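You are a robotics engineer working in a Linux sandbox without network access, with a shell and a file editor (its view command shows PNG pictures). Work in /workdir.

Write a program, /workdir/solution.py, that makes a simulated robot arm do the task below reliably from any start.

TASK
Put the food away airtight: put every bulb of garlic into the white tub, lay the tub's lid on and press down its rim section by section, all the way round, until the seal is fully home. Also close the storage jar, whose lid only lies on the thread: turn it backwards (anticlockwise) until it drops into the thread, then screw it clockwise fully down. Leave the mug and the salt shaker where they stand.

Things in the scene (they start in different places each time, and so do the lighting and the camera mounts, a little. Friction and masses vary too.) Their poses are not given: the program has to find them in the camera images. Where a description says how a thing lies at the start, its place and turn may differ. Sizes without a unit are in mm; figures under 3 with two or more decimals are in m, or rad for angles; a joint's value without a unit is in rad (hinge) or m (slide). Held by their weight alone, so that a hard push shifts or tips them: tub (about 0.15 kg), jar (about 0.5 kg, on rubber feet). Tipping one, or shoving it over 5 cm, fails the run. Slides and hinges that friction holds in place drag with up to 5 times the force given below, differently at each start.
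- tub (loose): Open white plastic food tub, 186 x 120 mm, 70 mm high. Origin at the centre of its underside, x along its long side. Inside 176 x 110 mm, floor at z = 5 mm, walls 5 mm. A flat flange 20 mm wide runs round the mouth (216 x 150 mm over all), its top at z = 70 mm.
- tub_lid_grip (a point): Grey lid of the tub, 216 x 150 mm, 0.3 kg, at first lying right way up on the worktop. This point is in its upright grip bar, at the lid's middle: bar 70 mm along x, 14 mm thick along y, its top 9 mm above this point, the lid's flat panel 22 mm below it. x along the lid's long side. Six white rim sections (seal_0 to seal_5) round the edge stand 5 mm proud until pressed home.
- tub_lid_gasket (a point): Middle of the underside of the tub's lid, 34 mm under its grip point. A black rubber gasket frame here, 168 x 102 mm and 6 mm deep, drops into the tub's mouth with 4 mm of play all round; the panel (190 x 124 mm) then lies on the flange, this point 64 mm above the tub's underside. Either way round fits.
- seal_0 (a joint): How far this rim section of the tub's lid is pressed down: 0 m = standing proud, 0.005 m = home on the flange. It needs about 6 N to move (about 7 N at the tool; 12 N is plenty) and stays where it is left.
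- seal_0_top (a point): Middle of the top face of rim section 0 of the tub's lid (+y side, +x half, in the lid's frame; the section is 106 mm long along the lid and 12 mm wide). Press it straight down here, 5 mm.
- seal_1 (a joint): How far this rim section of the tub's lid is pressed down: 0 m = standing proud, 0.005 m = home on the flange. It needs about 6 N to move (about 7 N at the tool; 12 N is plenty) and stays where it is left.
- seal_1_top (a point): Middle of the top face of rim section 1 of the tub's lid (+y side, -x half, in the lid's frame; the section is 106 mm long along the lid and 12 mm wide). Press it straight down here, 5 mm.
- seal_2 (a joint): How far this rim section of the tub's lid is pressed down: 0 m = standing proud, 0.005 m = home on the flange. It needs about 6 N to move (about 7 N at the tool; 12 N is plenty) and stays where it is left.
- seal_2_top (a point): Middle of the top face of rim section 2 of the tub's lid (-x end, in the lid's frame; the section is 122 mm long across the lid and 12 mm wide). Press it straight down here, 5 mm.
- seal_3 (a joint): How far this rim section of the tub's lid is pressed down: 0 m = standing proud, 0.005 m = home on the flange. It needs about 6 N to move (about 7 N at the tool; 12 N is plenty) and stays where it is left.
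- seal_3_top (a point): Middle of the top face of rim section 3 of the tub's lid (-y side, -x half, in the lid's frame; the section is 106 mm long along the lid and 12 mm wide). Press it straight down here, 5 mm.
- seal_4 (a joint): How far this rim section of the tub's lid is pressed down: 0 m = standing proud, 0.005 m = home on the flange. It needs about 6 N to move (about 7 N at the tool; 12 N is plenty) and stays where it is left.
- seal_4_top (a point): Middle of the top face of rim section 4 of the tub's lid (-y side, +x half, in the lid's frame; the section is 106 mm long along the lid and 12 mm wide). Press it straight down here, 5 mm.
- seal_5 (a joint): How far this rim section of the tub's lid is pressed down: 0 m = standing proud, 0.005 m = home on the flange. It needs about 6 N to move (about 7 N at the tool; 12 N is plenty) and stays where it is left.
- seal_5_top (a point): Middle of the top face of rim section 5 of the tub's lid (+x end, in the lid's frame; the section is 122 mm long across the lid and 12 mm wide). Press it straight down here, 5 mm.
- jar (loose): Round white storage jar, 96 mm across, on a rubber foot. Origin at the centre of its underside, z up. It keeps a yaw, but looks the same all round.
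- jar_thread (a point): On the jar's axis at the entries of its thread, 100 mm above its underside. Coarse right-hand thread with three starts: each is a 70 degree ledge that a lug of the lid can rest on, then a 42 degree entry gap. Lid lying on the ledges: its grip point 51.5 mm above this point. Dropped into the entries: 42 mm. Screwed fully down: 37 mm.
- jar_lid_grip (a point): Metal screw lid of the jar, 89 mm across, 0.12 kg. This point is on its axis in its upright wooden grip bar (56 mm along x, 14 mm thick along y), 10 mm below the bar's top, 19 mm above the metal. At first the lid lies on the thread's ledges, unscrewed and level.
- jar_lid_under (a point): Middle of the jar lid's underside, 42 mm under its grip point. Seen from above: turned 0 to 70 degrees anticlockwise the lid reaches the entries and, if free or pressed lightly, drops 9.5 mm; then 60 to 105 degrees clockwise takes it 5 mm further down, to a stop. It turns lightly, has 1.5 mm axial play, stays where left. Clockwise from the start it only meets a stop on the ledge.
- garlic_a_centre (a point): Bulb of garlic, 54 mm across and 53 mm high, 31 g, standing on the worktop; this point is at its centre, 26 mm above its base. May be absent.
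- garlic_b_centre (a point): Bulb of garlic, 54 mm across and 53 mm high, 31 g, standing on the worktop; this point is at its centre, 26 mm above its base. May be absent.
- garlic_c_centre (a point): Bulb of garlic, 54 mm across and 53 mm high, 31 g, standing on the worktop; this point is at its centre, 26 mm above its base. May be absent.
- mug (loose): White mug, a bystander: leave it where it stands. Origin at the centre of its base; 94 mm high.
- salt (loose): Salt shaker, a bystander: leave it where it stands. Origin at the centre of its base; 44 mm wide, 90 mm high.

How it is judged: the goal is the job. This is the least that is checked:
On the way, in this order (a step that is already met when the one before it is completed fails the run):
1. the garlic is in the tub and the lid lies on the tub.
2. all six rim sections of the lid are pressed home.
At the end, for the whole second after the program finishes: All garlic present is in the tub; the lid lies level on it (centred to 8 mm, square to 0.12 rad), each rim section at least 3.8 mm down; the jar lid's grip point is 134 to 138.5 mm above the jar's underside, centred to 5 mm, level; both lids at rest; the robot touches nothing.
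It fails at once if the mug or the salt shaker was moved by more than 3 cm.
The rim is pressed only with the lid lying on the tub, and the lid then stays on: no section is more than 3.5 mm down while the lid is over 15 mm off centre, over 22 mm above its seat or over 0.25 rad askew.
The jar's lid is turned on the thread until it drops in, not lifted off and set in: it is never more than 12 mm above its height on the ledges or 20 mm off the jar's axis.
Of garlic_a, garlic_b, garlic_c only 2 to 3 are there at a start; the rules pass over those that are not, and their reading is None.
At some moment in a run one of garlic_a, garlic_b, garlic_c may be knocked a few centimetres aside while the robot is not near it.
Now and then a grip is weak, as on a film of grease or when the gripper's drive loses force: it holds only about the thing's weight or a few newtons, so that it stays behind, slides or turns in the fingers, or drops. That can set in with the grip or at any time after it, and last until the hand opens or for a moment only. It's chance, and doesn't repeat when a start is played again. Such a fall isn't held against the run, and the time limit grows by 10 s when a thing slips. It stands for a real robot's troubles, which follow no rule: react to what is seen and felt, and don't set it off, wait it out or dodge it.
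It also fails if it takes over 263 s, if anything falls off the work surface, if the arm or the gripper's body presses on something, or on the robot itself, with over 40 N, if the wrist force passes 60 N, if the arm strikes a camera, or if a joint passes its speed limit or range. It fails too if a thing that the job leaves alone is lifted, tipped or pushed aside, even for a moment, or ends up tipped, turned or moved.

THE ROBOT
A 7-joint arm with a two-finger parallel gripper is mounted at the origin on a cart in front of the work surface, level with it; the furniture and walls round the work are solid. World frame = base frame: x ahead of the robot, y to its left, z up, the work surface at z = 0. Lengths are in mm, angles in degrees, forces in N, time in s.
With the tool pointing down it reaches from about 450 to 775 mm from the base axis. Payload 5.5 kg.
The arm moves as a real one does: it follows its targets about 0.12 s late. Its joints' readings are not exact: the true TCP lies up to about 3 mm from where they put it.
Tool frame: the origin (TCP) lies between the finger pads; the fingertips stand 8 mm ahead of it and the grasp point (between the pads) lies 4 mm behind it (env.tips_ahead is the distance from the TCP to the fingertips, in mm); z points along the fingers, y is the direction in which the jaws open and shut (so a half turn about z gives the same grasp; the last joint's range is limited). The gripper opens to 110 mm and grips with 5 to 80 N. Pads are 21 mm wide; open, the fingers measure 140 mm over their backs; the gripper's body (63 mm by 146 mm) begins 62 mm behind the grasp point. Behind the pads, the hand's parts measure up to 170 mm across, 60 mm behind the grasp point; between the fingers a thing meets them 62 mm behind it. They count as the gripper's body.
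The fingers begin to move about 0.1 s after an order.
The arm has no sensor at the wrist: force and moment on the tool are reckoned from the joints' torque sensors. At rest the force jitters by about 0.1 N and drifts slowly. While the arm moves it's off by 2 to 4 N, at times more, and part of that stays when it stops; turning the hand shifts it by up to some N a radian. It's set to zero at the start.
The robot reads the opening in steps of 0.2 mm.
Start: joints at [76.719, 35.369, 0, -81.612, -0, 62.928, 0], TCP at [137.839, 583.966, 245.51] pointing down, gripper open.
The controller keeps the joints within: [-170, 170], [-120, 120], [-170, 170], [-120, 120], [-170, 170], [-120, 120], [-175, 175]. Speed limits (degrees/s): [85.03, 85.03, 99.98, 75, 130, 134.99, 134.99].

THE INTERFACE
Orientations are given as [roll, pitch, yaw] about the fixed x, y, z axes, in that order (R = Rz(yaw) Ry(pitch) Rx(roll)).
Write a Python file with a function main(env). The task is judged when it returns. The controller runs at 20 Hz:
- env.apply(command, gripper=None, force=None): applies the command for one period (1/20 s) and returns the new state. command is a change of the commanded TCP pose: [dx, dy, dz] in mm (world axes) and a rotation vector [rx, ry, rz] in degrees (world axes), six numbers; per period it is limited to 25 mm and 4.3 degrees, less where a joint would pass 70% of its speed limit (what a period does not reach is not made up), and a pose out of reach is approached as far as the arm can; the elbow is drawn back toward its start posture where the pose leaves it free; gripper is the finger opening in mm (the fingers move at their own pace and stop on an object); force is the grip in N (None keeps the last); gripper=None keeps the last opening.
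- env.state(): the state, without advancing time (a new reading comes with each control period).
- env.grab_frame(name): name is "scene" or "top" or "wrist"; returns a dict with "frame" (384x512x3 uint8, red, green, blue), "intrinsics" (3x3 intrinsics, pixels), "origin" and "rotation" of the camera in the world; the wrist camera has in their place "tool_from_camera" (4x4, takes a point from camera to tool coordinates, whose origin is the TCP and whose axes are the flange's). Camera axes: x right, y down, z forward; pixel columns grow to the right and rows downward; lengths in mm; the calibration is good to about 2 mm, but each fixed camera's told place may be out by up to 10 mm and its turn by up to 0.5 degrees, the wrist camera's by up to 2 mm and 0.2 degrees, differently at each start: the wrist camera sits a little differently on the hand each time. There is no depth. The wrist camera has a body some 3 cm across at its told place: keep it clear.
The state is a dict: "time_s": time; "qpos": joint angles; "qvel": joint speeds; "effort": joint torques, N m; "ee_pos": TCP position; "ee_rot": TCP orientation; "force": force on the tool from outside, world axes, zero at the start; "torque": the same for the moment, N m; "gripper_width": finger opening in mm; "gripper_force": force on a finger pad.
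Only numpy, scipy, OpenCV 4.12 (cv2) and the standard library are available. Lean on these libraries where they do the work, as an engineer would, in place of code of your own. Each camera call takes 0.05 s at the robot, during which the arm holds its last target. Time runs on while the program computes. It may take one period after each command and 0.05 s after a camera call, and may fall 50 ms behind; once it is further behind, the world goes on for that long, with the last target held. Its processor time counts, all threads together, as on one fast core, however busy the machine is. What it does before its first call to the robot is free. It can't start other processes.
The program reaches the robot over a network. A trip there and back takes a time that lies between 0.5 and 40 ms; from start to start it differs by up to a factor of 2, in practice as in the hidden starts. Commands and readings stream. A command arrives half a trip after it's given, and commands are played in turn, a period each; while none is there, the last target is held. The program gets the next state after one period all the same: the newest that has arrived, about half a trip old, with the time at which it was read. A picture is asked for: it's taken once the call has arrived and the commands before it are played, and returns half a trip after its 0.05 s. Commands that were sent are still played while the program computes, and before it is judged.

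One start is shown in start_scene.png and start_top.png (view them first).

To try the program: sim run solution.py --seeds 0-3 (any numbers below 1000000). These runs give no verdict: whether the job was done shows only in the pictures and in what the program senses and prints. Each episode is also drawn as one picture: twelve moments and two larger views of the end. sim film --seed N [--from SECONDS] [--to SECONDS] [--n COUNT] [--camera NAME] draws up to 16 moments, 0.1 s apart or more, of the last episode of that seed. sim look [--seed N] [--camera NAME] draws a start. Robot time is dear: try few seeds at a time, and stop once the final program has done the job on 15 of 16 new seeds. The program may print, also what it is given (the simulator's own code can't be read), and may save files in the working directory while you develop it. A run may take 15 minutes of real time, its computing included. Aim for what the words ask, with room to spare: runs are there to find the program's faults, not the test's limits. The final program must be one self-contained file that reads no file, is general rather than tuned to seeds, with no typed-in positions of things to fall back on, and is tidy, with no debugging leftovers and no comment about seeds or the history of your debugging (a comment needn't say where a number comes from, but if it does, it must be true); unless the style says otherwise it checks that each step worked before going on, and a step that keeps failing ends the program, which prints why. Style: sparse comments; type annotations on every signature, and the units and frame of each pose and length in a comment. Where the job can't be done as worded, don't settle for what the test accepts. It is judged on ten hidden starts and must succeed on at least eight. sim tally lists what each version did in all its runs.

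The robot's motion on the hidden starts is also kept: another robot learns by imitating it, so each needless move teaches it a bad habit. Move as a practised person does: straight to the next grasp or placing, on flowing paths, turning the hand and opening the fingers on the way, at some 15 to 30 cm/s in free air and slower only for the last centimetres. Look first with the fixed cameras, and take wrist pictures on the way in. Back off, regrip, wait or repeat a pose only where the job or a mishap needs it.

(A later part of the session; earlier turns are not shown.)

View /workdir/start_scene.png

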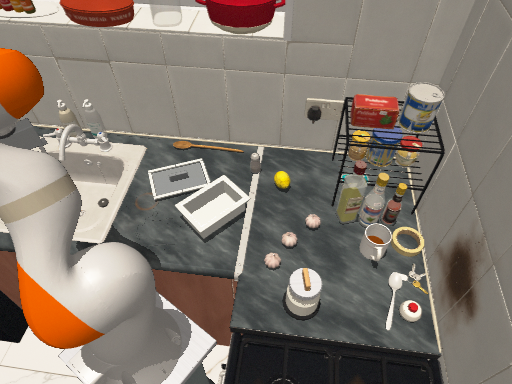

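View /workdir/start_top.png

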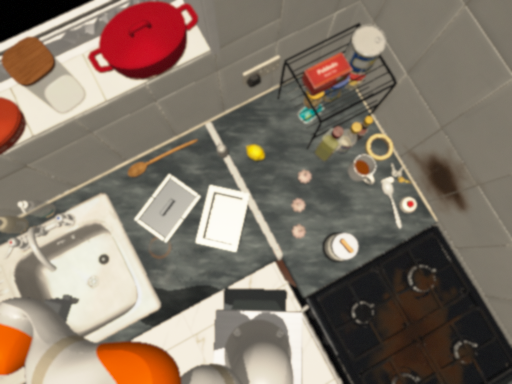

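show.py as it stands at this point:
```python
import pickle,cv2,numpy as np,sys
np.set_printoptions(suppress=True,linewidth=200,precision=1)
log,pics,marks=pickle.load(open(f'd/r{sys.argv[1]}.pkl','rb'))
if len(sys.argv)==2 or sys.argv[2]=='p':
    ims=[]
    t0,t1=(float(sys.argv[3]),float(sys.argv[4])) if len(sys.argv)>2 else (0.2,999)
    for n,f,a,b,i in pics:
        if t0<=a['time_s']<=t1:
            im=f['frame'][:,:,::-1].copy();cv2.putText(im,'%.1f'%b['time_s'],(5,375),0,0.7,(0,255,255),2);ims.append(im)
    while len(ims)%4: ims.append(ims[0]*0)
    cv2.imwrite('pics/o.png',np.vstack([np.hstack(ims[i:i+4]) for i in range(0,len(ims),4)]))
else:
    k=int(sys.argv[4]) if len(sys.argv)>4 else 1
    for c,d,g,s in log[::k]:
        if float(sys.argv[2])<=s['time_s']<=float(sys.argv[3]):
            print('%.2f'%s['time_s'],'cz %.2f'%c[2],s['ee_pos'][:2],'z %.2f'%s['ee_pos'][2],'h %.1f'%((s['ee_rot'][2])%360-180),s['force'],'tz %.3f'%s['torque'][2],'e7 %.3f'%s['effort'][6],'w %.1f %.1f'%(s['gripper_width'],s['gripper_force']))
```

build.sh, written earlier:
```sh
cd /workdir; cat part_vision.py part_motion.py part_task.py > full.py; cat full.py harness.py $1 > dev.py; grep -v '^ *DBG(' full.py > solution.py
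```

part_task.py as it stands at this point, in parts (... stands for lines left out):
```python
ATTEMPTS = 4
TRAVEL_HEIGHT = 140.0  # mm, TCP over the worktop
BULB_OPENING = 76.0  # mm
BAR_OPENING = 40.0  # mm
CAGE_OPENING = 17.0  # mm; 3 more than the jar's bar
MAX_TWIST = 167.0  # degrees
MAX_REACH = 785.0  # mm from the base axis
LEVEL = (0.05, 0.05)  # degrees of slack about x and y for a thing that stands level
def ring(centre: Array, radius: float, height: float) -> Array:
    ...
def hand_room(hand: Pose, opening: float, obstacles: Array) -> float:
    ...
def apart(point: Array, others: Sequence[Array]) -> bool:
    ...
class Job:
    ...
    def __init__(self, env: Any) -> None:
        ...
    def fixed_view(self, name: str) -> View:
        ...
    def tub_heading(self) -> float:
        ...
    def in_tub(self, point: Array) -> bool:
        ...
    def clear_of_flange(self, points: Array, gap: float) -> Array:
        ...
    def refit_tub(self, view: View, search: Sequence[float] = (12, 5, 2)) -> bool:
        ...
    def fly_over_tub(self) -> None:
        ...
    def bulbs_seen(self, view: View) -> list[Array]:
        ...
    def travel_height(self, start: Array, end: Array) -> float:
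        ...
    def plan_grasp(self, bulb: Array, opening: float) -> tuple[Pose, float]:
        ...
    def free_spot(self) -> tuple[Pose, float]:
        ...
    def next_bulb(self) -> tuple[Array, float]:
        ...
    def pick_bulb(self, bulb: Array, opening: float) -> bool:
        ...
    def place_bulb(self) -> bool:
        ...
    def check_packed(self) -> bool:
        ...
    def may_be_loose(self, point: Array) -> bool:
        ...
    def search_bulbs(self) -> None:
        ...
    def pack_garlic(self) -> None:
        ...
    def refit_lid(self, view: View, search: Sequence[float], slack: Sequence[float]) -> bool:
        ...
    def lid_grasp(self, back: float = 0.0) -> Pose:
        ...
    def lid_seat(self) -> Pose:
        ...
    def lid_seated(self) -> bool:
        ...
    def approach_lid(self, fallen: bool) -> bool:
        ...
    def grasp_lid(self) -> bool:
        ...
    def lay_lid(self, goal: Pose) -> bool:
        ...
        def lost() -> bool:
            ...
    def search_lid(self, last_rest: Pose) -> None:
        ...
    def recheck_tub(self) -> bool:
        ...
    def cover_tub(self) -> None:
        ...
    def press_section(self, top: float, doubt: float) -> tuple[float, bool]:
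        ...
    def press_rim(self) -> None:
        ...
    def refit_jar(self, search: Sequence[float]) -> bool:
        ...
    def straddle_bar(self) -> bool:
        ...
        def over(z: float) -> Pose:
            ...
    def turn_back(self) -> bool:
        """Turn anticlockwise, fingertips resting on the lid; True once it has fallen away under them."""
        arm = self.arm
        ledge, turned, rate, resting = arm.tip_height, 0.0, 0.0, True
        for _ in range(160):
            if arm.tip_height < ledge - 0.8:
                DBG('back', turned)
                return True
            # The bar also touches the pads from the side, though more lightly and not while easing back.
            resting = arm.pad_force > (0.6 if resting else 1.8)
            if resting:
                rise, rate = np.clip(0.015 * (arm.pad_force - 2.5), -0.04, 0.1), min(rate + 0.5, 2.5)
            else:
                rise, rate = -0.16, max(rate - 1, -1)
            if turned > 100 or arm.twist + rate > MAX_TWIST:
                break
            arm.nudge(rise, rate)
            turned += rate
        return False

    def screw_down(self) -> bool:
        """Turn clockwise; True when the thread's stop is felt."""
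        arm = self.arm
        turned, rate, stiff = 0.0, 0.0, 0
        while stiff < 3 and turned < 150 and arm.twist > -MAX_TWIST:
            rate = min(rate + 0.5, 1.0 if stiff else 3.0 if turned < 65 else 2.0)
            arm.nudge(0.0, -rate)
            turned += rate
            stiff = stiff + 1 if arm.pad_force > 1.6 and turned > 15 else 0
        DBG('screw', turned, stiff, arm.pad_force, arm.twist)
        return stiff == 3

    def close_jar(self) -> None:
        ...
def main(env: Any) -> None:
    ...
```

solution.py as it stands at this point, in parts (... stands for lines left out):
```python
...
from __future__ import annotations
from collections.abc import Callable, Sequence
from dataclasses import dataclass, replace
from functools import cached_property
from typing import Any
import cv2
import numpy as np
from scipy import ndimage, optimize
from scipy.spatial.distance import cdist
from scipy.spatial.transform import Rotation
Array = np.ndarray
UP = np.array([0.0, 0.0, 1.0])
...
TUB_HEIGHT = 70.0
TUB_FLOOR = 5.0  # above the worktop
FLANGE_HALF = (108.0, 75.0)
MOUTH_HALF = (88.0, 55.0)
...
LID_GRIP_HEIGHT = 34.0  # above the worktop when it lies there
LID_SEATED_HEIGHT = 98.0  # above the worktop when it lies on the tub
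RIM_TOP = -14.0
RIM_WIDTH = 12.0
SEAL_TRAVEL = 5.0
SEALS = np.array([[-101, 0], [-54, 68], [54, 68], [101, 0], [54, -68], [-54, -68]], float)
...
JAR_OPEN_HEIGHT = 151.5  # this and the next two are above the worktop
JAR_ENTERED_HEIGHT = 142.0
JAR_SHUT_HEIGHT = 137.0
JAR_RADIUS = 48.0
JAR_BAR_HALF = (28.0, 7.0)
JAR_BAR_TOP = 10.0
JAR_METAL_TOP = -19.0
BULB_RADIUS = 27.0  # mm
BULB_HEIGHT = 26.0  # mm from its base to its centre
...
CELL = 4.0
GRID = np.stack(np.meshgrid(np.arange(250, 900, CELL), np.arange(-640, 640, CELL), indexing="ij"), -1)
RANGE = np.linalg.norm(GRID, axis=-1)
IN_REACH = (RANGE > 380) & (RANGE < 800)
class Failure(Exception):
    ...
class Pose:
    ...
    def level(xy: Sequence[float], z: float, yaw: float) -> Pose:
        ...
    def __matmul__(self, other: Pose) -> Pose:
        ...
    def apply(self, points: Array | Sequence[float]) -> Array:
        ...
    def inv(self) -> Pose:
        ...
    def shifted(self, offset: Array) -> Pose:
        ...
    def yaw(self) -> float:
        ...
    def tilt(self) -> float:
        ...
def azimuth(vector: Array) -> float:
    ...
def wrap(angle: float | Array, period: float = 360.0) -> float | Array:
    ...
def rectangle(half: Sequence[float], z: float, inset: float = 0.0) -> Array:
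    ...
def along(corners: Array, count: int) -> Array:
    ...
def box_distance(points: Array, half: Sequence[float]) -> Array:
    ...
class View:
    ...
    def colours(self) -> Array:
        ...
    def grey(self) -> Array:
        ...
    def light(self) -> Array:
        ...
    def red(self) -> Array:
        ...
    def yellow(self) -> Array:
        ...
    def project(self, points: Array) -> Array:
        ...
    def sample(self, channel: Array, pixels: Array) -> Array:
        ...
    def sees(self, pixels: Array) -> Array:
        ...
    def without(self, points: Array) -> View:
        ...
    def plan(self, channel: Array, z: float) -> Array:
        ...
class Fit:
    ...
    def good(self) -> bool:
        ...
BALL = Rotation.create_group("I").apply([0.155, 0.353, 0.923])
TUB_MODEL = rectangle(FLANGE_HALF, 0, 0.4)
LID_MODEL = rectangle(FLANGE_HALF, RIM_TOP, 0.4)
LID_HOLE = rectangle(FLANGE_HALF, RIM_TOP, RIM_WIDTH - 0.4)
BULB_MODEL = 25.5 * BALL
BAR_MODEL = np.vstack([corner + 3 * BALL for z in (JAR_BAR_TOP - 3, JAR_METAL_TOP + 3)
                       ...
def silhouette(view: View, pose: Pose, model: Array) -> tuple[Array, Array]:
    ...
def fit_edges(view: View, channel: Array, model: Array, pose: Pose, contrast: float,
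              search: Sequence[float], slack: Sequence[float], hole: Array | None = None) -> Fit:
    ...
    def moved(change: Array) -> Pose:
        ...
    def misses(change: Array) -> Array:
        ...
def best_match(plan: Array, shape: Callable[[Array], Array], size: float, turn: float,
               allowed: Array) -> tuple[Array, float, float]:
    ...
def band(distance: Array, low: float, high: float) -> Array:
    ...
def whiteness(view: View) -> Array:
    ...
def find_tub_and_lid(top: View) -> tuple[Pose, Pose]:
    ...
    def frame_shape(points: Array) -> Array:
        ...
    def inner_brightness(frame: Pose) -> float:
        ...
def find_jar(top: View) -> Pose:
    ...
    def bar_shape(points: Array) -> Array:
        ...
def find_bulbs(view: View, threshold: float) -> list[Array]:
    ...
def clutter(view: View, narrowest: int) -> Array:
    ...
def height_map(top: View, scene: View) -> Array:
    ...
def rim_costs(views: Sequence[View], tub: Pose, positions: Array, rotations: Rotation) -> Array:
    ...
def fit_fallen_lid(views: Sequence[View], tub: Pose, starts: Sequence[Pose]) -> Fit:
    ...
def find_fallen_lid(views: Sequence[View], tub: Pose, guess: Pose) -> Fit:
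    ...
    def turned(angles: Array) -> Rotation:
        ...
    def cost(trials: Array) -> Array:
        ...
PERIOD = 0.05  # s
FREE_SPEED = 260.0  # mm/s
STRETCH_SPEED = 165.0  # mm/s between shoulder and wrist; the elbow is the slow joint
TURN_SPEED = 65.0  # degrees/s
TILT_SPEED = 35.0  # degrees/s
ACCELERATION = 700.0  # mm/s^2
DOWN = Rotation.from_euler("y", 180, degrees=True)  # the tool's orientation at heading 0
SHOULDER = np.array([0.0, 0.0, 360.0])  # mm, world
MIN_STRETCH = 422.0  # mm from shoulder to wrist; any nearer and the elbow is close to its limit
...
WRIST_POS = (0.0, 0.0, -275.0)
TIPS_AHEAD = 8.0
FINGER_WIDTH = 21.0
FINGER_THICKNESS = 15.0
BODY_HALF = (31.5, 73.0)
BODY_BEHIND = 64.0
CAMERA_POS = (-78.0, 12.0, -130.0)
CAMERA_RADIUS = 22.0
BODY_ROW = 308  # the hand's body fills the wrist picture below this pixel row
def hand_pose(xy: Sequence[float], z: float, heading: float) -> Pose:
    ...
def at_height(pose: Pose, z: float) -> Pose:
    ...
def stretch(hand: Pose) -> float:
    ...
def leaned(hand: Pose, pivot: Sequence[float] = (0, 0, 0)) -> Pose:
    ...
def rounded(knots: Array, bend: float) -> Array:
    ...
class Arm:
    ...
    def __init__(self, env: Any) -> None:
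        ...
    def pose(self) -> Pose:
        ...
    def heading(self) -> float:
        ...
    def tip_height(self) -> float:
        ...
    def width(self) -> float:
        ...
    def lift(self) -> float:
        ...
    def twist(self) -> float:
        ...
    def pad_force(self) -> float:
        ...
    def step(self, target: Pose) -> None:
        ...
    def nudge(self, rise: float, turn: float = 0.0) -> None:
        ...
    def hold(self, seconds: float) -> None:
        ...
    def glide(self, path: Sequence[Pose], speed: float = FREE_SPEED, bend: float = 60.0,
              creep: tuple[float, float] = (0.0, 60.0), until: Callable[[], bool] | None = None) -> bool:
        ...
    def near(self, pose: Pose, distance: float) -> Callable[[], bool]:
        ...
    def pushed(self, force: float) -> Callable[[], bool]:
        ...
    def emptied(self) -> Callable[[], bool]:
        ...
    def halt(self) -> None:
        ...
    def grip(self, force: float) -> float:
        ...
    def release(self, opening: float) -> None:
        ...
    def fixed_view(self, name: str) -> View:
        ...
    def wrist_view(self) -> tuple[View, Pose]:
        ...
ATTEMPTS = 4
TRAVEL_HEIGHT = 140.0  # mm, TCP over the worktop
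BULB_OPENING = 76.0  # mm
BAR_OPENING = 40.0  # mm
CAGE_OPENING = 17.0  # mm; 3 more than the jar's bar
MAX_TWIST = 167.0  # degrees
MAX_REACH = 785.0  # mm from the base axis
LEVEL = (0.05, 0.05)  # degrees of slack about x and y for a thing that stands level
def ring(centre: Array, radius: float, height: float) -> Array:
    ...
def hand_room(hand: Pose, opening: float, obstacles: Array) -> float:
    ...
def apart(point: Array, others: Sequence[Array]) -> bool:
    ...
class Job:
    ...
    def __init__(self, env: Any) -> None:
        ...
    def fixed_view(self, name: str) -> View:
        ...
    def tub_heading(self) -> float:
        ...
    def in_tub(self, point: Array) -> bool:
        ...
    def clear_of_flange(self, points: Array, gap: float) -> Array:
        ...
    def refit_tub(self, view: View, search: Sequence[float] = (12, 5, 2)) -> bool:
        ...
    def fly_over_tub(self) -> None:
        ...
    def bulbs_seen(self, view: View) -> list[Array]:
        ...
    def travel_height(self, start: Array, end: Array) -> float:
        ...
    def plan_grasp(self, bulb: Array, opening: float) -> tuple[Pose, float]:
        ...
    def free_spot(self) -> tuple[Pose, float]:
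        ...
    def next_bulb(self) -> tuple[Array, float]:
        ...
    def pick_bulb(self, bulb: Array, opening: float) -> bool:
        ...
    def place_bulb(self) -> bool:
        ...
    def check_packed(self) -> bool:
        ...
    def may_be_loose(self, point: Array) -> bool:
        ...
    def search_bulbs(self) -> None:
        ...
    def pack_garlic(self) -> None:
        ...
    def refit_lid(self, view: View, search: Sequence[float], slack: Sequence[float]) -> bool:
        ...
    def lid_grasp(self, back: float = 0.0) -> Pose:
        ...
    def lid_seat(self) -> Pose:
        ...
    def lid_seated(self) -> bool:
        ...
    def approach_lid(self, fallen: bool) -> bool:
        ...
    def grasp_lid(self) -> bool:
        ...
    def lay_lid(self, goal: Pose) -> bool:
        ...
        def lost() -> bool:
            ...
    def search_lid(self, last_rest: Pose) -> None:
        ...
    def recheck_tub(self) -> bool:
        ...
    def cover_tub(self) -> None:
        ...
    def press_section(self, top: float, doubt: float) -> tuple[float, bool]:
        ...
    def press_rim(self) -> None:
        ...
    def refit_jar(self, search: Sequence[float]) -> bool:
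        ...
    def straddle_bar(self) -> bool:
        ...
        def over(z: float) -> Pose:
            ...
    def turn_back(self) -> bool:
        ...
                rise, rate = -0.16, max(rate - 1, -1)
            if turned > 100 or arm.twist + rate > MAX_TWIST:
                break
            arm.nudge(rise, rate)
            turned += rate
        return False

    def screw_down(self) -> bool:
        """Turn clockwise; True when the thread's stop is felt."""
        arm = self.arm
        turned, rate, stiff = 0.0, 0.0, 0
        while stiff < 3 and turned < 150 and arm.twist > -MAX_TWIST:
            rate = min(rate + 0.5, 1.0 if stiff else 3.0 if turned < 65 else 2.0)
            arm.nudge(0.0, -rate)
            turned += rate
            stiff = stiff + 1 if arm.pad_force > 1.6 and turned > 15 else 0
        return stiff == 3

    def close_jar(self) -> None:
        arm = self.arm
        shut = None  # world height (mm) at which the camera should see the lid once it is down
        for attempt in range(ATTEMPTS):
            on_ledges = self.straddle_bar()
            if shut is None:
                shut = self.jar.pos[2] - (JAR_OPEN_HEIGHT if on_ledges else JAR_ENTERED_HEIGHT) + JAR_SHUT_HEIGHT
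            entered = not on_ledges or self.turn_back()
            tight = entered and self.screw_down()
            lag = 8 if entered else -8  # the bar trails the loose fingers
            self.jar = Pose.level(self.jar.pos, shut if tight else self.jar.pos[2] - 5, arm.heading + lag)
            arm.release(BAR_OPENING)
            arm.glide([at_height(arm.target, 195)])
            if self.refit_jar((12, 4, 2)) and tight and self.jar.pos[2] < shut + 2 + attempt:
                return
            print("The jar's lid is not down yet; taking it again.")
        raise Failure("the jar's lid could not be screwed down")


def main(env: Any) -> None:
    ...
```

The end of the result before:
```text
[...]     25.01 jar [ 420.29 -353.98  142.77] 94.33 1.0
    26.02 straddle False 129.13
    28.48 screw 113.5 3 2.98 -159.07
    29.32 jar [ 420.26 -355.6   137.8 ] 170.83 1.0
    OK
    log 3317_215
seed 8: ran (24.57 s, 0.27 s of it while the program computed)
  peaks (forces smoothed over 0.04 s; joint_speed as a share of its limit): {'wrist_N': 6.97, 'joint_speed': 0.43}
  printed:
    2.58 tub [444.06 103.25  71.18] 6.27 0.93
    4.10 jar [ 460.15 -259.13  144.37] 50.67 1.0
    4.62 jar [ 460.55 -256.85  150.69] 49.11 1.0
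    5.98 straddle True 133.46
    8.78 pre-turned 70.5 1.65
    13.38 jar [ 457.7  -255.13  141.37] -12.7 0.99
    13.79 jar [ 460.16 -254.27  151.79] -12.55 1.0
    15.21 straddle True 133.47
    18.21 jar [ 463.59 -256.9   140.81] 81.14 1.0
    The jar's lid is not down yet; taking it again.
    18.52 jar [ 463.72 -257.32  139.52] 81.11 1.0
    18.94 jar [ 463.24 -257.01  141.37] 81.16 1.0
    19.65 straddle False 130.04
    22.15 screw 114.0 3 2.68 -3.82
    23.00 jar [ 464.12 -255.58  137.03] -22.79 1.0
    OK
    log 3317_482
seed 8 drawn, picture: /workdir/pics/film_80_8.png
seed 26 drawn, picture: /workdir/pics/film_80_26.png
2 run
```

```bash
cd /workdir; python3 show.py 3317_215 16.8 19.4 1; echo; python3 show.py 3317_482 15.2 17.5 1
```

```text
16.82 cz 141.87 [ 417.  -360.3] z 141.67 h 3.7 [-0.4  1.4  3. ] tz 0.211 e7 -0.016 w 25.9 2.1
16.88 cz 141.86 [ 417.  -360.3] z 141.79 h 3.8 [-0.6  1.   1.2] tz 0.211 e7 -0.575 w 25.9 1.0
16.93 cz 141.84 [ 417.  -360.3] z 141.86 h 4.2 [-0.2 -0.5  0.2] tz 0.023 e7 -0.968 w 22.3 0.6
16.98 cz 141.81 [ 417.  -360.3] z 141.89 h 5.1 [-0.3 -0.7  0.7] tz -0.031 e7 -1.147 w 18.9 0.5
17.02 cz 141.65 [ 417.  -360.3] z 141.87 h 6.4 [ 0.2 -0.9  2.1] tz -0.086 e7 -0.487 w 17.7 0.6
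17.07 cz 141.49 [ 417.  -360.3] z 141.83 h 7.8 [ 1.1 -0.7  2.2] tz -0.199 e7 0.751 w 17.2 1.2
17.12 cz 141.33 [ 417.  -360.3] z 141.75 h 8.8 [ 0.4 -0.9  2.6] tz -0.133 e7 1.545 w 17.2 1.8
17.18 cz 141.17 [ 417.  -360.4] z 141.66 h 9.0 [ 0.  -0.6  5. ] tz -0.076 e7 1.348 w 17.2 2.7
17.23 cz 141.17 [ 417.1 -360.4] z 141.57 h 8.7 [ 0.2 -0.4  6.3] tz 0.025 e7 0.562 w 16.9 3.6
17.27 cz 141.19 [ 417.2 -360.4] z 141.50 h 8.0 [0.2 0.6 7.3] tz 0.203 e7 -0.138 w 16.9 4.2
17.32 cz 141.22 [ 417.2 -360.4] z 141.49 h 7.6 [0.  0.4 7.3] tz 0.176 e7 -0.630 w 16.9 4.3
17.38 cz 141.24 [ 417.2 -360.4] z 141.48 h 7.5 [0.2 0.1 7.2] tz 0.068 e7 -0.838 w 16.9 4.4
17.43 cz 141.27 [ 417.2 -360.4] z 141.50 h 7.8 [-0.2  0.   6.9] tz -0.061 e7 -1.214 w 16.9 4.6
17.48 cz 141.30 [ 417.2 -360.4] z 141.51 h 8.6 [ 0.1 -0.5  5.6] tz -0.083 e7 -1.259 w 16.9 4.4
17.52 cz 141.33 [ 417.2 -360.4] z 141.52 h 9.9 [-0.5  0.3  6.5] tz 0.076 e7 -1.116 w 16.9 4.2
17.57 cz 141.36 [ 417.1 -360.4] z 141.55 h 11.6 [-0.7  0.1  6. ] tz 0.053 e7 -0.959 w 16.9 4.2
17.62 cz 141.38 [ 417.1 -360.4] z 141.56 h 13.8 [-0.8 -0.5  5.2] tz -0.005 e7 -0.524 w 16.9 4.1
17.68 cz 141.41 [ 417.1 -360.5] z 141.57 h 16.1 [-2. -1.  6.] tz 0.167 e7 -0.134 w 16.9 3.9
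17.73 cz 141.43 [ 417.1 -360.5] z 141.59 h 18.6 [-1.3 -3.2  5.4] tz -0.120 e7 -0.323 w 17.2 3.7
17.77 cz 141.44 [ 417.1 -360.5] z 141.61 h 21.0 [-1.6 -2.4  5. ] tz 0.010 e7 -0.073 w 16.9 3.4
17.82 cz 141.46 [ 417.  -360.6] z 141.61 h 23.5 [-0.2 -2.1  3.6] tz -0.217 e7 -0.363 w 16.9 3.2
17.88 cz 141.47 [ 417.  -360.6] z 141.63 h 26.0 [ 0.3 -3.2  5.2] tz -0.314 e7 -0.446 w 16.9 3.6
17.93 cz 141.48 [ 417.  -360.6] z 141.65 h 28.5 [-0.1 -2.3  3.1] tz -0.044 e7 -0.138 w 16.9 3.0
17.98 cz 141.49 [ 417.  -360.6] z 141.65 h 31.0 [-1.  -2.5  4.7] tz -0.083 e7 -0.148 w 16.9 3.3
18.02 cz 141.50 [ 417.  -360.6] z 141.68 h 33.5 [-1.3 -2.7  4. ] tz 0.030 e7 -0.014 w 16.9 3.0
18.07 cz 141.51 [ 417.  -360.6] z 141.69 h 36.0 [-0.3 -2.1  5.3] tz -0.129 e7 -0.204 w 16.9 3.0
18.12 cz 141.52 [ 417.  -360.6] z 141.70 h 38.5 [-0.2 -2.   4.4] tz -0.101 e7 -0.200 w 16.9 2.9
18.18 cz 141.53 [ 417.  -360.6] z 141.70 h 41.0 [-1.7 -2.2  3.3] tz 0.189 e7 0.095 w 16.9 2.9
18.23 cz 141.53 [ 417.1 -360.6] z 141.71 h 43.5 [-0.9 -3.5  3.8] tz -0.029 e7 -0.156 w 16.9 3.2
18.27 cz 141.54 [ 417.1 -360.6] z 141.73 h 46.0 [-1.5 -2.9  4. ] tz 0.102 e7 0.026 w 16.9 3.0
18.32 cz 141.55 [ 417.1 -360.6] z 141.74 h 48.5 [-0.7 -2.8  4.5] tz 0.054 e7 -0.036 w 16.9 4.0
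18.38 cz 141.57 [ 417.1 -360.7] z 141.77 h 51.0 [ 0.1 -2.4  4.3] tz -0.076 e7 -0.200 w 16.9 3.8
18.43 cz 141.59 [ 417.1 -360.7] z 141.78 h 53.5 [ 0.8 -4.2  4.8] tz -0.197 e7 -0.283 w 16.9 3.9
18.48 cz 141.61 [ 417.2 -360.7] z 141.80 h 56.0 [ 1.5 -4.1  3.4] tz -0.289 e7 -0.420 w 16.9 3.8
18.52 cz 141.63 [ 417.2 -360.6] z 141.80 h 58.5 [ 1.7 -2.4  2.3] tz -0.137 e7 -0.261 w 16.9 3.4
18.57 cz 141.65 [ 417.2 -360.6] z 141.81 h 61.0 [ 1.9 -2.9  1.9] tz -0.165 e7 -0.268 w 16.9 3.5
18.62 cz 141.66 [ 417.2 -360.6] z 141.82 h 63.5 [ 2.  -2.   2.7] tz -0.184 e7 -0.289 w 16.9 3.4
18.68 cz 141.67 [ 417.2 -360.5] z 141.83 h 66.0 [ 2.2 -2.2  0.5] tz -0.115 e7 -0.238 w 16.9 3.0
18.73 cz 141.68 [ 417.2 -360.5] z 141.81 h 68.5 [3.2 0.6 1. ] tz -0.393 e7 -0.494 w 16.9 2.9
18.77 cz 141.69 [ 417.2 -360.4] z 141.78 h 71.0 [ 2.3 -0.6  1.1] tz -0.123 e7 -0.227 w 16.9 2.7
18.82 cz 141.69 [ 417.2 -360.4] z 141.75 h 73.5 [ 3.2  0.4 -0.2] tz -0.311 e7 -0.405 w 16.9 2.3
18.88 cz 141.69 [ 417.1 -360.3] z 141.70 h 76.0 [ 1.8  0.7 -0.9] tz -0.081 e7 -0.191 w 16.9 2.3
18.93 cz 141.68 [ 417.1 -360.3] z 141.70 h 78.5 [ 1.5  0.5 -1. ] tz -0.030 e7 -0.126 w 16.9 2.5
18.98 cz 141.68 [ 417.1 -360.3] z 141.70 h 81.0 [ 1.7  0.2 -1. ] tz -0.036 e7 -0.169 w 16.9 2.4
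19.02 cz 141.68 [ 417.1 -360.3] z 141.70 h 83.5 [ 1.1  1.1 -3.1] tz -0.023 e7 -0.119 w 16.9 2.3
19.07 cz 141.68 [ 417.1 -360.3] z 141.70 h 86.0 [ 2.3  0.1 -2.3] tz -0.208 e7 -0.283 w 16.9 2.3
19.12 cz 141.68 [ 417.1 -360.3] z 141.70 h 88.5 [ 2.  -0.4 -2.1] tz -0.073 e7 -0.190 w 16.9 2.3
19.18 cz 141.67 [ 417.1 -360.2] z 141.68 h 91.0 [ 1.4  2.9 -2.1] tz -0.252 e7 -0.322 w 16.9 2.2
19.23 cz 141.67 [ 417.1 -360.2] z 141.67 h 93.5 [ 2.5  1.4 -1.1] tz -0.324 e7 -0.413 w 16.9 2.4
19.27 cz 141.67 [ 417.1 -360.2] z 141.68 h 96.0 [ 0.8  0.6 -0.5] tz 0.049 e7 -0.061 w 16.9 2.4
19.32 cz 141.67 [ 417.1 -360.2] z 141.68 h 98.5 [ 1.   0.6 -1.4] tz 0.038 e7 -0.058 w 16.9 2.4
19.38 cz 141.67 [ 417.1 -360.2] z 141.69 h 101.0 [ 1.7  1.  -1.1] tz -0.098 e7 1.079 w 16.9 2.3

15.21 cz 141.64 [ 460.2 -254.3] z 141.48 h -12.6 [-1.3  8.8  7.9] tz 0.458 e7 0.450 w 25.9 3.9
15.26 cz 141.66 [ 460.2 -254.3] z 141.48 h -12.6 [-1.2  8.9  7.1] tz 0.468 e7 0.231 w 25.9 3.4
15.31 cz 141.68 [ 460.2 -254.3] z 141.60 h -12.4 [-1.7  8.4  4. ] tz 0.380 e7 -0.406 w 25.9 1.9
15.36 cz 141.67 [ 460.2 -254.3] z 141.68 h -12.0 [-1.4  7.7  2.2] tz 0.427 e7 -0.562 w 22.3 1.2
15.41 cz 141.65 [ 460.2 -254.4] z 141.72 h -11.2 [-0.7  7.7  1. ] tz 0.463 e7 -0.620 w 18.9 0.9
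15.46 cz 141.62 [ 460.2 -254.4] z 141.71 h -9.9 [-1.4  6.8  1.9] tz 0.453 e7 -0.703 w 17.7 1.0
15.51 cz 141.60 [ 460.1 -254.4] z 141.69 h -8.1 [-2.9  7.8  2.3] tz 0.439 e7 -0.506 w 17.2 1.4
15.56 cz 141.59 [ 460.1 -254.4] z 141.67 h -5.9 [-1.8  6.5  3.1] tz 0.402 e7 -0.090 w 17.2 1.9
15.61 cz 141.58 [ 460.1 -254.4] z 141.66 h -3.6 [-2.1  7.2  1.8] tz 0.458 e7 0.170 w 16.9 1.5
15.66 cz 141.56 [ 460.2 -254.4] z 141.66 h -1.2 [-3.4  5.6  2.4] tz 0.333 e7 0.146 w 16.9 2.1
15.71 cz 141.56 [ 460.1 -254.4] z 141.64 h 1.3 [-2.2  4.8  3.3] tz 0.383 e7 0.252 w 16.9 1.9
15.76 cz 141.55 [ 460.1 -254.4] z 141.65 h 3.8 [-2.9  4.9  3.8] tz 0.412 e7 0.291 w 16.9 2.2
15.81 cz 141.54 [ 460.1 -254.5] z 141.64 h 6.3 [-2.8  4.9  5.2] tz 0.465 e7 0.350 w 16.9 2.3
15.86 cz 141.54 [ 460.1 -254.5] z 141.65 h 8.8 [-2.3  3.4  5.3] tz 0.399 e7 0.275 w 16.9 2.5
15.91 cz 141.54 [ 460.1 -254.5] z 141.65 h 11.3 [-3.   3.7  4.2] tz 0.438 e7 0.323 w 16.9 2.6
15.96 cz 141.54 [ 460.1 -254.5] z 141.65 h 13.8 [-3.5  3.8  4.3] tz 0.443 e7 0.274 w 16.9 2.5
16.01 cz 141.54 [ 460.1 -254.5] z 141.64 h 16.3 [-3.1  3.1  3. ] tz 0.390 e7 0.283 w 16.9 2.2
16.06 cz 141.53 [ 460.1 -254.5] z 141.64 h 18.8 [-3.3  2.6  3.7] tz 0.312 e7 0.182 w 16.9 2.3
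16.11 cz 141.53 [ 460.1 -254.5] z 141.65 h 21.3 [-3.1  1.8  3.7] tz 0.302 e7 0.157 w 16.9 2.3
16.16 cz 141.53 [ 460.2 -254.5] z 141.65 h 23.8 [-4.3  1.2  5.1] tz 0.264 e7 0.156 w 16.9 2.7
16.21 cz 141.53 [ 460.2 -254.6] z 141.66 h 26.3 [-4.6  0.6  4.7] tz 0.213 e7 0.067 w 16.9 2.7
16.26 cz 141.54 [ 460.2 -254.6] z 141.67 h 28.8 [-4.   0.4  6. ] tz 0.234 e7 0.132 w 16.9 2.9
16.31 cz 141.54 [ 460.2 -254.6] z 141.68 h 31.3 [-4.   0.1  4.9] tz 0.231 e7 0.126 w 16.9 3.0
16.36 cz 141.55 [ 460.2 -254.6] z 141.69 h 33.8 [-3.9  1.4  5.2] tz 0.382 e7 0.242 w 16.9 3.2
16.41 cz 141.56 [ 460.2 -254.6] z 141.70 h 36.3 [-2.9  0.6  4.5] tz 0.315 e7 0.197 w 16.9 2.8
16.46 cz 141.56 [ 460.2 -254.6] z 141.69 h 38.8 [-2.8  1.2  4.8] tz 0.318 e7 0.216 w 16.9 3.2
16.51 cz 141.58 [ 460.2 -254.6] z 141.71 h 41.3 [-1.4  1.2  4.2] tz 0.334 e7 0.240 w 16.9 3.1
16.56 cz 141.58 [ 460.3 -254.6] z 141.73 h 43.8 [-1.1 -0.2  5.2] tz 0.252 e7 0.116 w 16.9 3.7
16.61 cz 141.60 [ 460.3 -254.6] z 141.75 h 46.3 [-1.2  0.9  4.6] tz 0.360 e7 0.216 w 16.9 3.8
16.66 cz 141.62 [ 460.3 -254.6] z 141.77 h 48.8 [-0.8 -1.2  4.1] tz 0.220 e7 0.116 w 16.9 3.3
16.71 cz 141.63 [ 460.3 -254.6] z 141.76 h 51.3 [-0.1 -1.   5. ] tz 0.108 e7 0.001 w 16.9 3.2
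16.76 cz 141.64 [ 460.3 -254.6] z 141.78 h 53.8 [-1.3 -0.5  3.3] tz 0.219 e7 0.121 w 16.9 3.1
16.81 cz 141.65 [ 460.3 -254.6] z 141.77 h 56.3 [-1.1 -0.3  1.9] tz 0.211 e7 0.075 w 16.9 1.8
16.86 cz 141.64 [ 460.3 -254.5] z 141.74 h 58.8 [-0.2 -0.6  0.4] tz 0.117 e7 -0.002 w 16.9 1.5
16.91 cz 141.63 [ 460.3 -254.4] z 141.69 h 61.3 [ 0.2  0.1 -1.2] tz 0.125 e7 0.036 w 16.9 1.8
16.96 cz 141.62 [ 460.2 -254.4] z 141.66 h 63.8 [ 1.   0.3 -1.1] tz 0.114 e7 0.045 w 16.9 1.7
17.01 cz 141.61 [ 460.3 -254.4] z 141.64 h 66.3 [ 0.7 -0.4 -1.2] tz 0.076 e7 -0.045 w 16.9 1.8
17.06 cz 141.59 [ 460.3 -254.4] z 141.64 h 68.8 [ 1.3  1.2 -0.2] tz 0.135 e7 0.063 w 16.9 1.8
17.11 cz 141.58 [ 460.3 -254.4] z 141.63 h 71.3 [ 2.1  0.7 -1. ] tz 0.095 e7 -0.042 w 16.9 1.7
17.16 cz 141.57 [ 460.3 -254.4] z 141.61 h 73.8 [ 1.6  1.3 -0. ] tz 0.118 e7 0.019 w 16.9 1.7
17.21 cz 141.56 [ 460.3 -254.3] z 141.60 h 76.3 [ 1.1  0.2 -1.8] tz 0.083 e7 -0.051 w 16.9 1.7
17.26 cz 141.55 [ 460.3 -254.3] z 141.59 h 78.8 [ 2.2  0.6 -2. ] tz 0.008 e7 -0.131 w 16.9 1.6
17.31 cz 141.53 [ 460.3 -254.3] z 141.58 h 81.3 [ 2.4 -0.5 -1.4] tz -0.030 e7 -0.161 w 16.9 1.7
17.36 cz 141.52 [ 460.3 -254.3] z 141.57 h 83.8 [ 3.7 -0.7 -1.3] tz -0.135 e7 -0.256 w 16.9 1.7
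17.41 cz 141.52 [ 460.3 -254.3] z 141.55 h 86.3 [ 3.2 -0.4 -1.4] tz -0.087 e7 1.110 w 16.9 1.7
17.46 cz 141.52 [ 460.3 -254.3] z 141.54 h 88.2 [ 1.7  0.3 -0.6] tz 0.034 e7 2.284 w 16.9 1.5
```

```bash
cd /workdir; python3 - <<'E'
def rep(f,pairs):
    s=open(f).read()
    for a,b in pairs:
        assert s.count(a)==1,(f,a,s.count(a))
        s=s.replace(a,b)
    open(f,'w').write(s)
s=open('part_task.py').read()
rep('part_task.py',[(s[s.index("        ledge, turned, rate, resting = arm.tip"):s.index("    def screw_down")],'''        ledge, turned, rate, resting = arm.tip_height, 0.0, 0.0, False
        for _ in range(160):
            if arm.tip_height < ledge - 1.1:
                DBG('back', turned)
                return True
            # The bar also presses on the pads from the side, but more lightly, and not once the hand eases back.
            resting = arm.pad_force > (3.6 if resting else 4.2)
            rate = min(rate + 0.5, 2.5) if resting else max(rate - 1, -1 if turned > 0 else 0)
            if turned > 100 or arm.twist + rate > MAX_TWIST:
                break
            arm.nudge(min(0.03 * (arm.pad_force - 5.5), 0.1), rate)
            turned += rate
        return False

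''')])
E
sh build.sh x_jar.py; sim run dev.py --seeds 26,8,17 | grep -v "  bulb"; python3 show.py 3317_215 16.6 19.4 1; python3 - <<'E'
exec(open('t5.py').read())
import glob
for f in sorted(glob.glob('d/r3*.pkl')):
    l,p,m=load(f[3:-4]); e=[i for i,n in m if n=='screw']
    if not e: continue
    e=e[-1]; i=e-1
    while l[i][1][5]<0: i-=1
    F=np.array([x[3]['gripper_force'] for x in l[i+1:e]]); A=-np.cumsum([x[1][5] for x in l[i+1:e]])
    print(f,'early',F[A<30].max().round(2),'mid',F[(A>=30)&(A<A[-1]-7)].max().round(2),'end',F[-5:].round(1))
E
```

```text
seed 26: ran (23.17 s, 0.22 s of it while the program computed)
  peaks (forces smoothed over 0.04 s; joint_speed as a share of its limit): {'wrist_N': 11.49, 'joint_speed': 0.38}
  printed:
    2.68 tub [587.09 137.28  72.79] 3.4 0.7
    4.75 jar [ 416.39 -367.63  146.8 ] 50.11 0.96
    5.37 jar [ 417.91 -362.41  152.18] 50.19 1.0
    6.73 straddle True 133.68
    8.93 pre-turned 52.5 1.63
    14.78 jar [ 415.56 -364.49  148.73] 15.94 0.55
    15.24 jar [ 417.03 -360.4   152.8 ] 6.68 1.0
    16.61 straddle True 133.67
    18.91 back 63.0
    20.76 screw 89.5 3 3.5 21.01
    21.61 jar [ 417.38 -359.14  137.94] -9.58 1.0
    OK
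    log 3317_215
seed 8: ran (22.05 s, 0.19 s of it while the program computed)
  peaks (forces smoothed over 0.04 s; joint_speed as a share of its limit): {'wrist_N': 13.16, 'joint_speed': 0.44}
  printed:
    2.51 tub [444.05 103.25  71.18] 6.28 0.93
    4.03 jar [ 460.14 -259.25  144.13] 50.7 1.0
    4.54 jar [ 460.58 -256.81  150.75] 49.12 1.0
    5.96 straddle True 133.46
    8.76 pre-turned 70.5 1.6
    13.36 jar [ 457.72 -255.2   141.31] -12.67 0.99
    13.77 jar [ 460.21 -254.31  151.85] -12.53 1.0
    15.18 straddle True 133.48
    17.68 back 73.0
    19.63 screw 93.5 3 3.23 -4.11
    20.48 jar [ 460.65 -253.42  137.07] -23.1 1.0
    OK
    log 3317_482
seed 17: ran (22.82 s, 0.22 s of it while the program computed)
  peaks (forces smoothed over 0.04 s; joint_speed as a share of its limit): {'wrist_N': 11.59, 'joint_speed': 0.49}
  printed:
    2.53 tub [499.3  123.6   71.64] -3.31 0.99
    4.65 jar [ 541.58 -387.18  154.97] 68.55 1.0
    5.17 jar [ 542.03 -389.91  153.71] 68.38 1.0
    6.48 straddle True 133.99
    8.88 pre-turned 58.5 2.97
    14.63 jar [ 541.4  -388.08  152.12] 19.6 1.0
    15.10 jar [ 542.26 -389.31  155.55] 19.88 1.0
    16.42 straddle True 133.99
    18.67 back 68.5
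    20.42 screw 85.5 3 2.98 38.55
    21.27 jar [ 541.99 -389.2   139.78] 12.76 1.0
    OK
    log 3513_532
seed 8 drawn, picture: /workdir/pics/film_83_8.png
seed 17 drawn, picture: /workdir/pics/film_83_17.png
seed 26 drawn, picture: /workdir/pics/film_83_26.png
3 run
16.61 cz 141.87 [ 417.1 -360.5] z 141.68 h 6.7 [0.2 0.8 3.6] tz 0.053 e7 0.063 w 25.9 2.3
16.66 cz 141.77 [ 417.1 -360.5] z 141.66 h 6.7 [0.1 1.  2.8] tz 0.056 e7 0.064 w 25.9 2.1
16.71 cz 141.67 [ 417.1 -360.4] z 141.77 h 6.7 [-0.2  1.2  1.6] tz 0.129 e7 0.115 w 25.9 1.2
16.76 cz 141.54 [ 417.1 -360.5] z 141.79 h 6.7 [0.3 0.  1.3] tz 0.134 e7 0.114 w 22.3 1.2
16.81 cz 141.41 [ 417.1 -360.6] z 141.78 h 6.7 [ 0.3 -2.6  2.8] tz 0.180 e7 0.181 w 18.9 2.1
16.86 cz 141.31 [ 417.1 -360.7] z 141.73 h 6.7 [ 0.2 -1.   1.9] tz 0.184 e7 0.207 w 17.7 1.3
16.91 cz 141.18 [ 417.2 -360.6] z 141.64 h 6.7 [-0.1  0.2  4.6] tz 0.154 e7 0.184 w 17.2 2.8
16.96 cz 141.10 [ 417.2 -360.6] z 141.56 h 6.7 [-0.4  0.5  6.4] tz 0.169 e7 0.134 w 17.2 3.8
17.01 cz 141.05 [ 417.2 -360.6] z 141.49 h 6.7 [-0.7  0.7  8.3] tz 0.136 e7 0.160 w 17.2 4.6
17.06 cz 141.02 [ 417.2 -360.6] z 141.45 h 6.7 [-0.6  0.6  9.9] tz 0.122 e7 -0.138 w 17.2 5.3
17.11 cz 141.01 [ 417.2 -360.6] z 141.41 h 6.8 [-1.1  0.4 10.5] tz 0.008 e7 -0.735 w 17.2 5.7
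17.16 cz 141.02 [ 417.2 -360.7] z 141.40 h 7.2 [-1.  -0.8 10.6] tz -0.022 e7 -1.041 w 17.2 5.7
17.21 cz 141.03 [ 417.2 -360.7] z 141.40 h 8.1 [-1.5 -1.4 10.6] tz -0.067 e7 -1.170 w 17.2 6.1
17.26 cz 141.04 [ 417.3 -360.7] z 141.41 h 9.3 [-1.3 -0.7 10.1] tz 0.080 e7 -1.091 w 17.2 6.1
17.31 cz 141.06 [ 417.2 -360.7] z 141.41 h 11.1 [-1.2 -1.6  9.4] tz -0.048 e7 -1.008 w 17.2 6.2
17.36 cz 141.08 [ 417.2 -360.8] z 141.42 h 13.3 [-0.2 -2.1  9.4] tz -0.223 e7 -0.733 w 17.2 6.3
17.41 cz 141.11 [ 417.2 -360.8] z 141.42 h 15.6 [-1.2 -2.7 10. ] tz -0.067 e7 -0.396 w 17.2 6.2
17.46 cz 141.13 [ 417.2 -360.9] z 141.44 h 18.1 [-0.6 -2.6  7.4] tz -0.099 e7 -0.308 w 17.2 5.8
17.51 cz 141.13 [ 417.1 -360.8] z 141.43 h 20.5 [-0.9 -2.8  9. ] tz -0.077 e7 -0.199 w 16.9 5.4
17.56 cz 141.13 [ 417.2 -360.9] z 141.46 h 23.0 [-1.  -3.5  8.1] tz -0.099 e7 -0.214 w 16.9 5.9
17.61 cz 141.14 [ 417.2 -360.9] z 141.47 h 25.5 [-0.1 -3.7  6.7] tz -0.053 e7 -0.161 w 16.9 4.9
17.66 cz 141.13 [ 417.2 -360.9] z 141.48 h 28.0 [-1.3 -3.9  9.5] tz 0.028 e7 -0.083 w 16.9 5.9
17.71 cz 141.14 [ 417.2 -361. ] z 141.50 h 30.5 [-1.8 -4.2  9.1] tz 0.052 e7 -0.059 w 16.9 5.3
17.76 cz 141.14 [ 417.2 -361. ] z 141.50 h 33.0 [-1.6 -4.9  8.9] tz -0.031 e7 -0.107 w 16.9 5.4
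17.81 cz 141.13 [ 417.2 -361. ] z 141.50 h 35.5 [-0.  -3.8  7.8] tz -0.206 e7 -0.320 w 16.9 5.4
17.86 cz 141.13 [ 417.2 -361. ] z 141.51 h 38.0 [ 0.3 -4.2  8.4] tz -0.294 e7 -0.372 w 16.9 5.5
17.91 cz 141.13 [ 417.2 -361. ] z 141.50 h 40.5 [-0.2 -4.5  8.6] tz -0.232 e7 -0.310 w 16.9 5.5
17.96 cz 141.13 [ 417.2 -361. ] z 141.49 h 43.0 [-0.5 -3.6  7.7] tz -0.192 e7 -0.290 w 16.9 5.0
18.01 cz 141.11 [ 417.2 -360.9] z 141.48 h 45.5 [-0.3 -3.7  8.2] tz -0.207 e7 -0.297 w 16.9 5.8
18.06 cz 141.13 [ 417.3 -361. ] z 141.51 h 48.0 [ 0.5 -4.3  7.6] tz -0.130 e7 -0.231 w 16.9 4.9
18.11 cz 141.11 [ 417.3 -361. ] z 141.50 h 50.5 [ 1.1 -3.3  8.6] tz -0.365 e7 -0.484 w 16.9 5.2
18.16 cz 141.10 [ 417.3 -361. ] z 141.51 h 53.0 [-0.2 -4.7  8. ] tz -0.061 e7 -0.193 w 16.9 5.6
18.21 cz 141.10 [ 417.3 -361. ] z 141.52 h 55.5 [-1.  -3.9  7.5] tz 0.026 e7 -0.085 w 16.9 5.4
18.26 cz 141.10 [ 417.3 -361. ] z 141.51 h 58.0 [-0.5 -4.6  8.9] tz -0.023 e7 -0.094 w 16.9 6.0
18.31 cz 141.11 [ 417.3 -361. ] z 141.53 h 60.5 [-0.1 -4.8  9.2] tz -0.049 e7 -0.168 w 16.9 6.3
18.36 cz 141.14 [ 417.4 -361. ] z 141.54 h 63.0 [ 1.4 -3.7  8.3] tz -0.340 e7 -0.463 w 16.9 6.1
18.41 cz 141.16 [ 417.3 -361. ] z 141.49 h 65.5 [ 1.1 -3.9  5.1] tz -0.235 e7 -0.305 w 16.9 5.7
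18.46 cz 141.16 [ 417.3 -360.9] z 141.43 h 68.0 [ 2.4 -2.7  1.2] tz -0.164 e7 -0.288 w 16.9 3.4
18.51 cz 141.10 [ 417.3 -360.7] z 141.33 h 70.5 [ 2.  -0.9 -0.2] tz 0.010 e7 0.399 w 17.2 2.9
18.56 cz 141.02 [ 417.2 -360.6] z 141.24 h 72.8 [ 2.  -1.6 -2.5] tz -0.041 e7 1.308 w 17.2 2.4
18.61 cz 140.93 [ 417.2 -360.5] z 141.16 h 74.4 [ 2.2 -0.1 -2.5] tz -0.086 e7 1.757 w 16.9 2.2
18.66 cz 140.83 [ 417.2 -360.4] z 141.04 h 75.3 [ 2.1  0.2 -1.6] tz -0.113 e7 1.795 w 16.9 2.1
18.71 cz 140.72 [ 417.1 -360.5] z 140.97 h 75.3 [ 2.1  0.2 -1.4] tz -0.124 e7 1.033 w 16.9 1.9
18.76 cz 140.62 [ 417.1 -360.4] z 140.86 h 74.8 [ 0.8  0.6 -1.4] tz -0.131 e7 0.515 w 16.9 0.7
18.81 cz 140.47 [ 417.  -360.4] z 140.74 h 74.0 [ 1.2  1.3 -0. ] tz -0.288 e7 0.006 w 16.9 0.0
18.86 cz 140.31 [ 417.  -360.4] z 140.63 h 73.1 [-0.4  1.2 -0. ] tz -0.081 e7 0.111 w 16.9 0.3
18.91 cz 140.15 [ 417.  -360.4] z 140.51 h 72.1 [0.6 0.8 0.4] tz -0.151 e7 -0.056 w 16.9 0.0
18.96 cz 140.15 [ 417.  -360.4] z 140.37 h 71.1 [ 0.6  0.3 -0. ] tz -0.134 e7 -0.321 w 16.9 0.0
19.01 cz 140.15 [ 417.  -360.4] z 140.24 h 70.3 [ 0.2  0.8 -0.3] tz -0.065 e7 -0.196 w 16.9 0.0
19.06 cz 140.15 [ 417.  -360.4] z 140.19 h 69.4 [ 0.1  1.6 -0.6] tz 0.024 e7 0.536 w 16.9 0.2
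19.11 cz 140.15 [ 417.  -360.4] z 140.17 h 68.4 [ 0.8  0.9 -0.9] tz -0.057 e7 0.842 w 16.9 0.2
19.16 cz 140.15 [ 417.1 -360.4] z 140.16 h 67.1 [ 1.   1.8 -0.9] tz -0.020 e7 1.047 w 16.9 0.4
19.21 cz 140.15 [ 417.1 -360.4] z 140.16 h 65.2 [ 2.4  1.8 -0.3] tz -0.117 e7 1.048 w 16.9 0.7
19.26 cz 140.15 [ 417.2 -360.4] z 140.17 h 63.0 [1.6 1.7 1.1] tz 0.159 e7 1.102 w 16.9 0.9
19.31 cz 140.15 [ 417.2 -360.4] z 140.18 h 60.3 [1.9 1.3 0.9] tz 0.126 e7 0.682 w 16.9 1.4
19.36 cz 140.15 [ 417.2 -360.4] z 140.18 h 57.5 [1.6 1.3 0.4] tz 0.103 e7 0.387 w 16.9 1.3
d/r3258_435.pkl early 0.43 mid 0.19 end [0.2 0.2 4.  3.3 3.2]
d/r3274_387.pkl early 0.5 mid 0.76 end [1.6 1.6 2.1 3.  3.3]
d/r3285_313.pkl early 0.5 mid 0.58 end [0.7 1.2 3.8 3.5 3.9]
d/r3317_215.pkl early 2.18 mid 0.88 end [0.6 0.7 2.7 2.8 3.5]
d/r3317_482.pkl early 2.04 mid 0.97 end [0.2 0.8 3.2 3.3 3.2]
d/r3371_557.pkl early 2.03 mid 0.29 end [0.3 0.3 4.1 3.4 3.6]
d/r3386_276.pkl early 1.17 mid 0.88 end [0.4 1.1 1.8 2.7 2.8]
d/r3392_418.pkl early 0.46 mid 0.37 end [0.4 1.1 4.4 4.1 4. ]
d/r3399_368.pkl early 0.87 mid 0.54 end [0.6 0.6 2.  2.  3.1]
d/r3465_429.pkl early 1.07 mid 0.4 end [0.4 0.4 2.4 2.8 3. ]
d/r3513_532.pkl early 0.43 mid 0.26 end [0.3 1.4 2.7 3.  3. ]
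d/r3531_467.pkl early 0.73 mid 0.32 end [0.3 0.5 3.3 3.4 3.4]
d/r3566_310.pkl early 1.28 mid 0.42 end [0.4 0.4 2.3 2.3 2.7]
d/r3630_502.pkl early 0.37 mid 0.41 end [0.4 0.4 1.6 2.4 3. ]
```

```bash
cd /workdir; python3 - <<'E'
def rep(f,pairs):
    s=open(f).read()
    for a,b in pairs:
        assert s.count(a)==1,(f,a,s.count(a))
        s=s.replace(a,b)
    open(f,'w').write(s)
rep('part_task.py',[('''    def screw_down(self) -> bool:
        """Turn clockwise; True when the thread's stop is felt."""''','''    def screw_down(self, least: float) -> bool:
        """Turn clockwise by at least so many degrees; True when the thread's stop is felt."""'''),
("and turned > 15 else 0","and turned > least else 0"),
("self.screw_down()","self.screw_down(15 if attempt else 50)")])
E
sh build.sh; awk 'length>120{print FILENAME":"FNR": "length}' solution.py; md5sum solution.py; sim run solution.py --seeds 100-103
```

```text
83bd5107139033792682ed0bef3cd1eb  solution.py
seed 100: ran (45.33 s, 0.23 s of it while the program computed)
  peaks (forces smoothed over 0.04 s; joint_speed as a share of its limit): {'wrist_N': 19.41, 'joint_speed': 0.48}
  printed:
    Done: the garlic is sealed in the tub and the jar is shut.
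seed 101: ran (40.56 s, 0.26 s of it while the program computed)
  peaks (forces smoothed over 0.04 s; joint_speed as a share of its limit): {'wrist_N': 18.34, 'joint_speed': 0.48}
  printed:
    Done: the garlic is sealed in the tub and the jar is shut.
seed 102: ran (43.42 s, 0.25 s of it while the program computed)
  peaks (forces smoothed over 0.04 s; joint_speed as a share of its limit): {'wrist_N': 18.58, 'joint_speed': 0.53}
  printed:
    Done: the garlic is sealed in the tub and the jar is shut.
seed 103: ran (48.9 s, 0.32 s of it while the program computed)
  peaks (forces smoothed over 0.04 s; joint_speed as a share of its limit): {'wrist_N': 19.24, 'joint_speed': 0.47}
  printed:
    Done: the garlic is sealed in the tub and the jar is shut.
seed 100 drawn, picture: /workdir/pics/film_87_100.png
seed 101 drawn, picture: /workdir/pics/film_87_101.png
seed 102 drawn, picture: /workdir/pics/film_87_102.png
seed 103 drawn, picture: /workdir/pics/film_87_103.png
4 run
```

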